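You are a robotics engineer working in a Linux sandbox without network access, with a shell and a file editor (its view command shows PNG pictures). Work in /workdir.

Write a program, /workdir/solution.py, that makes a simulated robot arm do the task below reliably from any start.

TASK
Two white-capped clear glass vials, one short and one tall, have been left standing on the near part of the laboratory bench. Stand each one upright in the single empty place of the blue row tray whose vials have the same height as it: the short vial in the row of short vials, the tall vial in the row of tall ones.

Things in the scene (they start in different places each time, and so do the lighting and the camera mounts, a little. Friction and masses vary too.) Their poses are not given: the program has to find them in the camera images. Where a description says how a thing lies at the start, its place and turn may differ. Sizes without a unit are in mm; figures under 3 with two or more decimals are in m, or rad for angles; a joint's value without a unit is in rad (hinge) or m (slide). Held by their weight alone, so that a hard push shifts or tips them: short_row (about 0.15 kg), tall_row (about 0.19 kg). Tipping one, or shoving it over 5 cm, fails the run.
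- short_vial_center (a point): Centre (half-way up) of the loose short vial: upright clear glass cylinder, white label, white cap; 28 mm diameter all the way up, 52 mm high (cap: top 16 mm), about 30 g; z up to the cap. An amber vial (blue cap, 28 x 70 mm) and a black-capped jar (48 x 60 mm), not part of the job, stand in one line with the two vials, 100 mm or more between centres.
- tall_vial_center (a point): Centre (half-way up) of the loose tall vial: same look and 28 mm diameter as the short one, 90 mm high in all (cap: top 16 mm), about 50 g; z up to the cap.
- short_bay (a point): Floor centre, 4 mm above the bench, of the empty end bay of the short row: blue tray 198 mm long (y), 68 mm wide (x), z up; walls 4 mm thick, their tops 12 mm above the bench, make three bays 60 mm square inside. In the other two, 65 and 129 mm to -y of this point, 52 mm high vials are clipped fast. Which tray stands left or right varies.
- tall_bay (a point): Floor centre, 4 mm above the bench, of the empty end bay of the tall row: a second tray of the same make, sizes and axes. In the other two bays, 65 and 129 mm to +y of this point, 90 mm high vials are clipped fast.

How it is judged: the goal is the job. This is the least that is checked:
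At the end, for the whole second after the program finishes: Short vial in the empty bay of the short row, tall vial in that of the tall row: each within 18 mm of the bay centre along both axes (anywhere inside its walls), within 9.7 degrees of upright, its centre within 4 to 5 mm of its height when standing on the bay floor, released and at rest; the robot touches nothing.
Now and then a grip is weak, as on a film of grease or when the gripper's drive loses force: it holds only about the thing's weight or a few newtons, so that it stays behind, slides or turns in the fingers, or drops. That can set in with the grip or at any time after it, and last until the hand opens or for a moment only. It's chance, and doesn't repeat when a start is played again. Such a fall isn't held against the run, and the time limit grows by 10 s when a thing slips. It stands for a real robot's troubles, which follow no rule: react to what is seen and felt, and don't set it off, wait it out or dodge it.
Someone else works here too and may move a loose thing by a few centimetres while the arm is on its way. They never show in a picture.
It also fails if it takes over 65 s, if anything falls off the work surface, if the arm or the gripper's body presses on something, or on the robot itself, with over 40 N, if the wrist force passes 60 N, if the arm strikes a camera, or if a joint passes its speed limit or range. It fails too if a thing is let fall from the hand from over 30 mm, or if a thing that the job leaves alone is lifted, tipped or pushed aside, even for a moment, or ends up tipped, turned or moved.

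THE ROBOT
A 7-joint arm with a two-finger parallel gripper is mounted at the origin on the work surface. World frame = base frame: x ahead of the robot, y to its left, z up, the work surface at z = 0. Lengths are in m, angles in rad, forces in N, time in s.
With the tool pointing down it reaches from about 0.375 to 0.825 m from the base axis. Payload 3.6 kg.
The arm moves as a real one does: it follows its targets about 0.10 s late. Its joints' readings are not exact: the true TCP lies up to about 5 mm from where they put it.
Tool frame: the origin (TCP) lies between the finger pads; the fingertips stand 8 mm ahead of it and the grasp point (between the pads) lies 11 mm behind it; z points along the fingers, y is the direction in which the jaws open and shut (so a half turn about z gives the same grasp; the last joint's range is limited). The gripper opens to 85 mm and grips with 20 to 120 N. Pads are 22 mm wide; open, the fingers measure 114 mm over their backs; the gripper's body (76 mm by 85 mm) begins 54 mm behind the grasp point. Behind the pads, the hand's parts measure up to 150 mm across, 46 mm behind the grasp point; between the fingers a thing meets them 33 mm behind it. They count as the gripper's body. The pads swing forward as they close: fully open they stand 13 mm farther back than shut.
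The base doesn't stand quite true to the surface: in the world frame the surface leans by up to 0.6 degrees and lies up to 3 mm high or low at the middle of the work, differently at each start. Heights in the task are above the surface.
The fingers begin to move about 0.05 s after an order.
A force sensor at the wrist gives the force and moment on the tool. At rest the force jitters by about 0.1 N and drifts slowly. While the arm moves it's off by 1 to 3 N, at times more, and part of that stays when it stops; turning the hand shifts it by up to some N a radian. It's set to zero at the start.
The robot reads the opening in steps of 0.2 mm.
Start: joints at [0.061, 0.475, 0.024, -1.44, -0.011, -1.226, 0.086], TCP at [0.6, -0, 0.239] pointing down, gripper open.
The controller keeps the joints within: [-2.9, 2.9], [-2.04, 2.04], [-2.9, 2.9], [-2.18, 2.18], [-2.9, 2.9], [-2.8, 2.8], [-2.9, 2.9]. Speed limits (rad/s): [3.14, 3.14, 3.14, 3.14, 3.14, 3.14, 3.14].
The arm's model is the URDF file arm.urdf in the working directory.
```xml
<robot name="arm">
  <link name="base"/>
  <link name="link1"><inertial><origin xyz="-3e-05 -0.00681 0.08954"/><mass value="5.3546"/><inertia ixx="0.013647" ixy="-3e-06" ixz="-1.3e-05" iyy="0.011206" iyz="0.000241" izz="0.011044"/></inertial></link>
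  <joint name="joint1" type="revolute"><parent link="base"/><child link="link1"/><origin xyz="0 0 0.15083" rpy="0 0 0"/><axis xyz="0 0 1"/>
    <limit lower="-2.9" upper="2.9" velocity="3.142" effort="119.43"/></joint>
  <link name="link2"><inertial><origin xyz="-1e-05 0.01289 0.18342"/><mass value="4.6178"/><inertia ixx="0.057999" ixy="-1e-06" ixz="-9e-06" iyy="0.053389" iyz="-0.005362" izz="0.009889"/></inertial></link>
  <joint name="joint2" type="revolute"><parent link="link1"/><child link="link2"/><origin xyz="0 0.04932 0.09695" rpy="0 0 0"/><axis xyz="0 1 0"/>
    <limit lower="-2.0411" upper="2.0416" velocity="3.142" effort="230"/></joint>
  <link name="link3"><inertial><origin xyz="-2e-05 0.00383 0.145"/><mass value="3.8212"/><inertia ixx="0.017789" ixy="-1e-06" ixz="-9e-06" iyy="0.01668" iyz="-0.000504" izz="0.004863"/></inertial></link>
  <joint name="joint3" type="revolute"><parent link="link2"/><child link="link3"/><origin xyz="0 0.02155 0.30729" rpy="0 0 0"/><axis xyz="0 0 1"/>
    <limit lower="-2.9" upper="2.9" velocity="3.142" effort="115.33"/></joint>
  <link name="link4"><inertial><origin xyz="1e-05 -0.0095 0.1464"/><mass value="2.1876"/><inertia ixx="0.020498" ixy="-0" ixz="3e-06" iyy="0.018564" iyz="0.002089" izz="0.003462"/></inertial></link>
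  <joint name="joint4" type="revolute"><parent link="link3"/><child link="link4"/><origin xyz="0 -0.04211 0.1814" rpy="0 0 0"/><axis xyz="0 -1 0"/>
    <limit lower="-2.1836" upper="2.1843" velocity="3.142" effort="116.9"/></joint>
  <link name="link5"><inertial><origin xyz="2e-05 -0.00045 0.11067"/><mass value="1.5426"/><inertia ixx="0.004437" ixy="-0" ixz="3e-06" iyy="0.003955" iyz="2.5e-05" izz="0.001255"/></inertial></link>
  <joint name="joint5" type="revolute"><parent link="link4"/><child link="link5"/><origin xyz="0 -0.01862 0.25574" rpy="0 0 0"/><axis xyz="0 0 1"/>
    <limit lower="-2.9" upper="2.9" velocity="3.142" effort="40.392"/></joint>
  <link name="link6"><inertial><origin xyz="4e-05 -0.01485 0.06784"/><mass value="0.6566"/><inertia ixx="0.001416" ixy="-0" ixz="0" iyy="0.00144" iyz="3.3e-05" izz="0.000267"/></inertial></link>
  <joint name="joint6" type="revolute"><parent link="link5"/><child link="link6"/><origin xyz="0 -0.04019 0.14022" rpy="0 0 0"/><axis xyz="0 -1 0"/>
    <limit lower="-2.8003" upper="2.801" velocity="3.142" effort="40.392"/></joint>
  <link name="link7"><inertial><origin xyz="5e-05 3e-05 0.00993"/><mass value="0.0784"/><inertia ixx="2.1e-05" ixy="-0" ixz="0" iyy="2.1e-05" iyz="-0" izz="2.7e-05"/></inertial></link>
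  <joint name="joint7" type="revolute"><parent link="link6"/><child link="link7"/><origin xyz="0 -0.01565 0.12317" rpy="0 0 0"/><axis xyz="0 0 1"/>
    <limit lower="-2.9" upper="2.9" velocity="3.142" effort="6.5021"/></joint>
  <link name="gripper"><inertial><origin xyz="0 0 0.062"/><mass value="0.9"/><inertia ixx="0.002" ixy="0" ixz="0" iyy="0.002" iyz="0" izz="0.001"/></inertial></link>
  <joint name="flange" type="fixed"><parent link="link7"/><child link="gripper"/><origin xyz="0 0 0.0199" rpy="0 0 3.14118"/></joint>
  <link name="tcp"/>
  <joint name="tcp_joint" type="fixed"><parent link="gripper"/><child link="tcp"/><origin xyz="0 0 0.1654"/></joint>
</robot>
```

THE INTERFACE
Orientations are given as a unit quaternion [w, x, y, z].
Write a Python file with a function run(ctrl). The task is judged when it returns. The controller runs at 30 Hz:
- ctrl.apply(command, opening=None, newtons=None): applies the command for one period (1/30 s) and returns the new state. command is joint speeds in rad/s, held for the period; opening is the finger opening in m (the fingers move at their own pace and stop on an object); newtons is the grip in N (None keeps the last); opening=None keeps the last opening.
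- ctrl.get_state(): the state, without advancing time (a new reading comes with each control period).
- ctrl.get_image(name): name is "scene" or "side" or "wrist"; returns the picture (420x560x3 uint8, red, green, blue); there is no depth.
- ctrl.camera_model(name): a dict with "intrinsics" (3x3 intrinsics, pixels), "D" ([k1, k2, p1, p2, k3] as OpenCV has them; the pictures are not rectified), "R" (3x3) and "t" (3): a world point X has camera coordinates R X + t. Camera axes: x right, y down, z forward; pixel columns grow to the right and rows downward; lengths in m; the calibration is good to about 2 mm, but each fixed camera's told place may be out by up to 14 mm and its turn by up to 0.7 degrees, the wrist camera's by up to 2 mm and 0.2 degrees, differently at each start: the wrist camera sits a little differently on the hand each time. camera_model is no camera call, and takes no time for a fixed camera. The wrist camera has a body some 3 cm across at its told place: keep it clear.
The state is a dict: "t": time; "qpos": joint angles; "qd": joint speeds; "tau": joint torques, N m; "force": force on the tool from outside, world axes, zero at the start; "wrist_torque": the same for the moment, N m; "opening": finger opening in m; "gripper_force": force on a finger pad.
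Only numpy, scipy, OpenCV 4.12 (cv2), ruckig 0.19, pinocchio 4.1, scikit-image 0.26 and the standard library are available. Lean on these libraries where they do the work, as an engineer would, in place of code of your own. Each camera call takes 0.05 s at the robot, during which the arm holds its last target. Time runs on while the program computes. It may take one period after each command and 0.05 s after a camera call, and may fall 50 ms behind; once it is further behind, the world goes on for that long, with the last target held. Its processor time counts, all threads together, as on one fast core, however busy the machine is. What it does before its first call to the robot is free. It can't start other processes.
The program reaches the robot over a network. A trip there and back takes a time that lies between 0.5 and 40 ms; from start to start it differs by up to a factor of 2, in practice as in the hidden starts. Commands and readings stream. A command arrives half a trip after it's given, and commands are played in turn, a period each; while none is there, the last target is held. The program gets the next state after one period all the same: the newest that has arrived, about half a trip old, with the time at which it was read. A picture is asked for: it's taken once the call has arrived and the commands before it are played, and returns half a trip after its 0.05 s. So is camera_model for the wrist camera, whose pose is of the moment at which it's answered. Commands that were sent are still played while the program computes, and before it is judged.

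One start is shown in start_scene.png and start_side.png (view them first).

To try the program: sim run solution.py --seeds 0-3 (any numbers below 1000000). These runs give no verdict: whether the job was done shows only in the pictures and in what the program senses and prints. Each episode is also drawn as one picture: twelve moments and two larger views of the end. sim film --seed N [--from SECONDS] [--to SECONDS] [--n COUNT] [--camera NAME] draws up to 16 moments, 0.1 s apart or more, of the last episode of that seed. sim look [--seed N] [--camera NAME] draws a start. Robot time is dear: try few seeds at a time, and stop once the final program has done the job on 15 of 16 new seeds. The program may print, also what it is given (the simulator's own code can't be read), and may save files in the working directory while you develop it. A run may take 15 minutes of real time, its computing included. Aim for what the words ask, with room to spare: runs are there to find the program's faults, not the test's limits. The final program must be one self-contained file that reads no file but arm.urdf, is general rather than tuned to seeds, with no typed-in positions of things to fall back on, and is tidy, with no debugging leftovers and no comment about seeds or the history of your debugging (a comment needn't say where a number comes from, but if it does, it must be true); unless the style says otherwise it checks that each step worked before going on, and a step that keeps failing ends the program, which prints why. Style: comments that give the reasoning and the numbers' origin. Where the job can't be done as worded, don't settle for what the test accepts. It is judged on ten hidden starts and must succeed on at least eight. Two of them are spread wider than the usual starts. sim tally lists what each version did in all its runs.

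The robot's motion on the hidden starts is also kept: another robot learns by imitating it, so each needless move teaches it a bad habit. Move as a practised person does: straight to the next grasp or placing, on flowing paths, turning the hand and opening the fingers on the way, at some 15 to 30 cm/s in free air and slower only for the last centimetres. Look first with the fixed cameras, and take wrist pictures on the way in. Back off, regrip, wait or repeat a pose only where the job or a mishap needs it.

```bash
cd /workdir; ls -la; sim --help; cat arm.urdf | head -5; nproc; python -V
```

View /workdir/start_scene.png

View /workdir/start_side.png

```text
total 656
drwxr-xr-x  3 agent agent   4096 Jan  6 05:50 .
drwxr-xr-x 23 root  root    4096 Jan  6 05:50 ..
-rw-r--r--  1 agent agent   3479 Jan  1  1970 arm.urdf
drwxr-xr-x  2 agent agent   4096 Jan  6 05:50 pics
-rw-r--r--  1 agent agent 312206 Jan  1  1970 start_scene.png
-rw-r--r--  1 agent agent 337942 Jan  1  1970 start_side.png
usage: sim [-h] {run,look,film,tally} ...

positional arguments:
  {run,look,film,tally}

options:
  -h, --help            show this help message and exit
<robot name="arm">
  <link name="base"/>
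  <link name="link1"><inertial><origin xyz="-3e-05 -0.00681 0.08954"/><mass value="5.3546"/><inertia ixx="0.013647" ixy="-3e-06" ixz="-1.3e-05" iyy="0.011206" iyz="0.000241" izz="0.011044"/></inertial></link>
  <joint name="joint1" type="revolute"><parent link="base"/><child link="link1"/><origin xyz="0 0 0.15083" rpy="0 0 0"/><axis xyz="0 0 1"/>
    <limit lower="-2.9" upper="2.9" velocity="3.142" effort="119.43"/></joint>
4
Python 3.13.15
```

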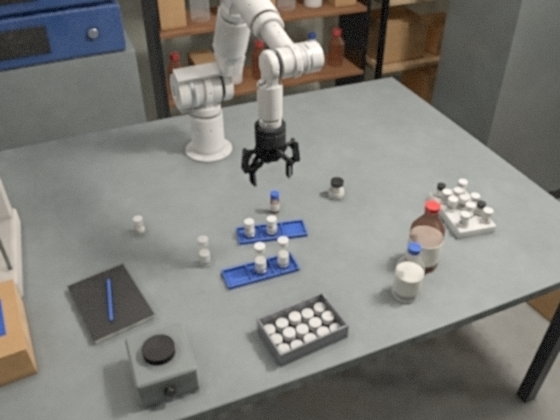

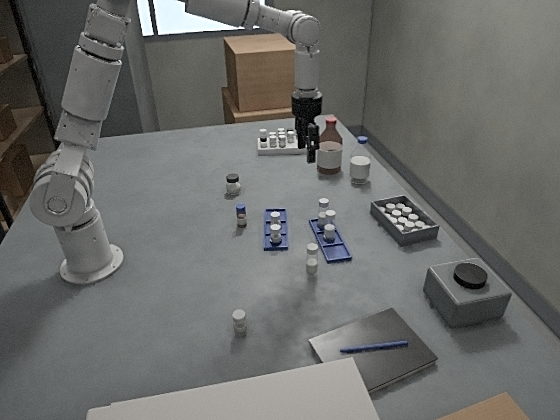

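```bash
cd /workdir; for c in run look film tally; do sim $c --help; done; ls pics; sim look --seed 1; sim look --seed 2 --camera wrist; ls pics; python -c "import cv2,pinocchio,ruckig,matplotlib"
```

```text
usage: sim run [-h] [--seeds SEEDS] [--film] program

positional arguments:
  program

options:
  -h, --help     show this help message and exit
  --seeds SEEDS
  --film
usage: sim look [-h] [--seed SEED] [--camera CAMERA]

options:
  -h, --help       show this help message and exit
  --seed SEED
  --camera CAMERA
usage: sim film [-h] [--seed SEED] [--from START] [--to STOP] [--n N]
                [--camera CAMERA]

options:
  -h, --help       show this help message and exit
  --seed SEED
  --from START
  --to STOP
  --n N
  --camera CAMERA
usage: sim tally [-h] [program]

positional arguments:
  program

options:
  -h, --help  show this help message and exit
picture: /workdir/pics/look_1.png
picture: /workdir/pics/look_2.png
look_1.png
look_2.png
Traceback (most recent call last):
  File "<string>", line 1, in <module>
    import cv2,pinocchio,ruckig,matplotlib
ModuleNotFoundError: No module named 'matplotlib'
```

View /workdir/pics/look_1.png

View /workdir/pics/look_2.png

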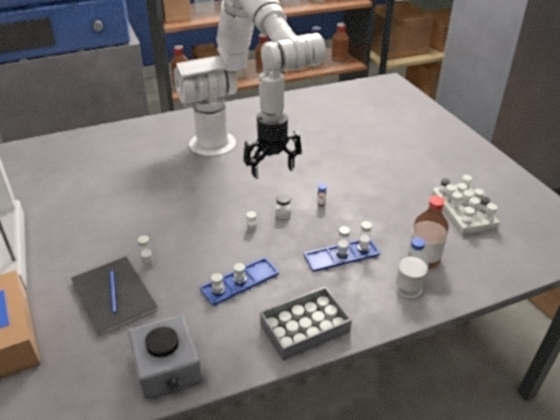

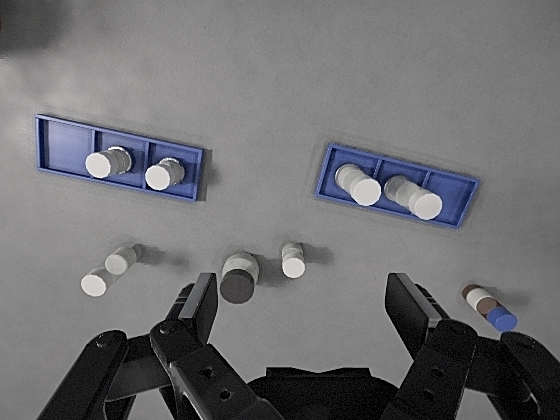

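```bash
cd /workdir; mkdir -p data; cat > cap.py <<'E'
import numpy as np, pickle, time, os, glob
def run(ctrl):
    d={}
    d['s']=ctrl.get_state()
    for n in ['scene','side','wrist']:
        d[n]=(ctrl.get_image(n),ctrl.camera_model(n))
        print(n,ctrl.get_state()['t'])
    k=len(glob.glob('data/start_*.pkl'))
    pickle.dump(d,open(f'data/start_{time.time_ns()}.pkl','wb'))
    np.set_printoptions(precision=4,suppress=True)
    print(d['s']); 
    for n in ['scene','side','wrist']: print(n,d[n][1])
E
sim run cap.py --seeds 0-1; ls data
```

```text
seed 0: ran (1.46 s)
  peaks (forces smoothed over 0.04 s; joint_speed as a share of its limit): {'wrist_N': 0.18, 'joint_speed': 0.0}
  printed:
    scene 0.05
    side 0.1
    wrist 0.1583
    {'t': 0.0, 'qpos': array([ 0.0644,  0.4755,  0.0264, -1.4438, -0.0082, -1.2258,  0.0859]), 'qd': array([ 0.0004, -0.0007,  0.0001, -0.0004,  0.0005,  0.0008,  0.0003]), 'tau': array([ -0.4321, -48.2097,  -2.4795,  13.7312,  -1.2074,   0.0613,
             0.0204]), 'force': array([0., 0., 0.]), 'wrist_torque': array([-0.0045, -0.0029, -0.0067]), 'gripper_force': 0.0, 'opening': 0.085337}
    scene {'intrinsics': array([[541.371 ,   0.    , 280.5728],
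           [  0.    , 541.371 , 209.6023],
           [  0.    ,   0.    ,   1.    ]]), 'D': array([-0.0898,  0.    ,  0.    ,  0.    ,  0.    ]), 'R': array([[ 0.3561,  0.9344,  0.0129],
           [ 0.5893, -0.2138, -0.7791],
           [-0.7252,  0.2851, -0.6267]]), 't': array([-0.2344, -0.2305,  1.9582])}
    side {'intrinsics': array([[404.9488,   0.    , 279.3211],
           [  0.    , 404.9488, 211.4354],
           [  0.    ,   0.    ,   1.    ]]), 'D': array([-0.068,  0.   ,  0.   ,  0.   ,  0.   ]), 'R': array([[ 0.9832, -0.1823,  0.0004],
           [-0.0946, -0.512 , -0.8537],
           [ 0.1558,  0.8394, -0.5207]]), 't': array([-0.5049,  0.1202,  1.0571])}
    wrist {'intrinsics': array([[293.7701,   0.    , 277.472 ],
           [  0.    , 293.7701, 214.3416],
           [  0.    ,   0.    ,   1.    ]]), 'D': array([-0.001,  0.   ,  0.   ,  0.   ,  0.   ]), 'R': array([[ 0.0062, -1.    , -0.0039],
           [-0.9488, -0.0071,  0.3159],
           [-0.3159,  0.0018, -0.9488]]), 't': array([0.0125, 0.5269, 0.5674])}
seed 1: ran (1.45 s)
  peaks (forces smoothed over 0.04 s; joint_speed as a share of its limit): {'wrist_N': 0.01, 'joint_speed': 0.0}
  printed:
    scene 0.05
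    side 0.1
    wrist 0.15
    {'t': 0.0, 'qpos': array([ 0.0596,  0.4756,  0.0264, -1.4438, -0.0082, -1.2285,  0.0853]), 'qd': array([-0.0004, -0.0004,  0.0008,  0.0009,  0.0004,  0.0007,  0.0002]), 'tau': array([ -0.0632, -47.7908,  -2.3873,  13.803 ,  -1.1871,   0.1193,
             0.0202]), 'force': array([0., 0., 0.]), 'wrist_torque': array([ 0.0066, -0.0151,  0.0045]), 'gripper_force': 0.0, 'opening': 0.085337}
    scene {'intrinsics': array([[541.371 ,   0.    , 280.5728],
           [  0.    , 541.371 , 209.6023],
           [  0.    ,   0.    ,   1.    ]]), 'D': array([-0.0898,  0.    ,  0.    ,  0.    ,  0.    ]), 'R': array([[ 0.3698,  0.9291,  0.008 ],
           [ 0.5703, -0.2202, -0.7914],
           [-0.7335,  0.2972, -0.6112]]), 't': array([-0.2468, -0.2438,  1.9407])}
    side {'intrinsics': array([[404.9488,   0.    , 279.3211],
           [  0.    , 404.9488, 211.4354],
           [  0.    ,   0.    ,   1.    ]]), 'D': array([-0.068,  0.   ,  0.   ,  0.   ,  0.   ]), 'R': array([[ 0.9785, -0.2036, -0.0343],
           [-0.1386, -0.5248, -0.8399],
           [ 0.153 ,  0.8265, -0.5417]]), 't': array([-0.501 ,  0.1411,  1.0554])}
    wrist {'intrinsics': array([[293.7701,   0.    , 277.472 ],
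           [  0.    , 293.7701, 214.3416],
           [  0.    ,   0.    ,   1.    ]]), 'D': array([-0.001,  0.   ,  0.   ,  0.   ,  0.   ]), 'R': array([[ 0.0018, -1.    , -0.0037],
           [-0.948 , -0.0029,  0.3184],
           [-0.3184,  0.0029, -0.948 ]]), 't': array([0.012 , 0.525 , 0.5685])}
2 run
start_1799214645145109910.pkl
start_1799214645739906473.pkl
```

```bash
cd /workdir; sim run cap.py --seeds 2-23 >/dev/null; i=0; for f in $(ls data/start_*.pkl|sort); do mv $f data/s$i.pkl; i=$((i+1)); done
cat > m.py <<'E'
import pickle,cv2,numpy as np
for n in ['wrist','scene','side']:
  for k in range(2):
    ims=[pickle.load(open(f'data/s{i}.pkl','rb'))[n][0][...,::-1] for i in range(12*k,12*k+12)]
    cv2.imwrite(f'pics/m_{n}{k}.png',np.vstack([np.hstack(ims[r*3:r*3+3]) for r in range(4)]))
E
python m.py
```

View /workdir/pics/m_wrist0.png

View /workdir/pics/m_scene0.png

View /workdir/pics/m_side0.png

View /workdir/pics/m_wrist1.png

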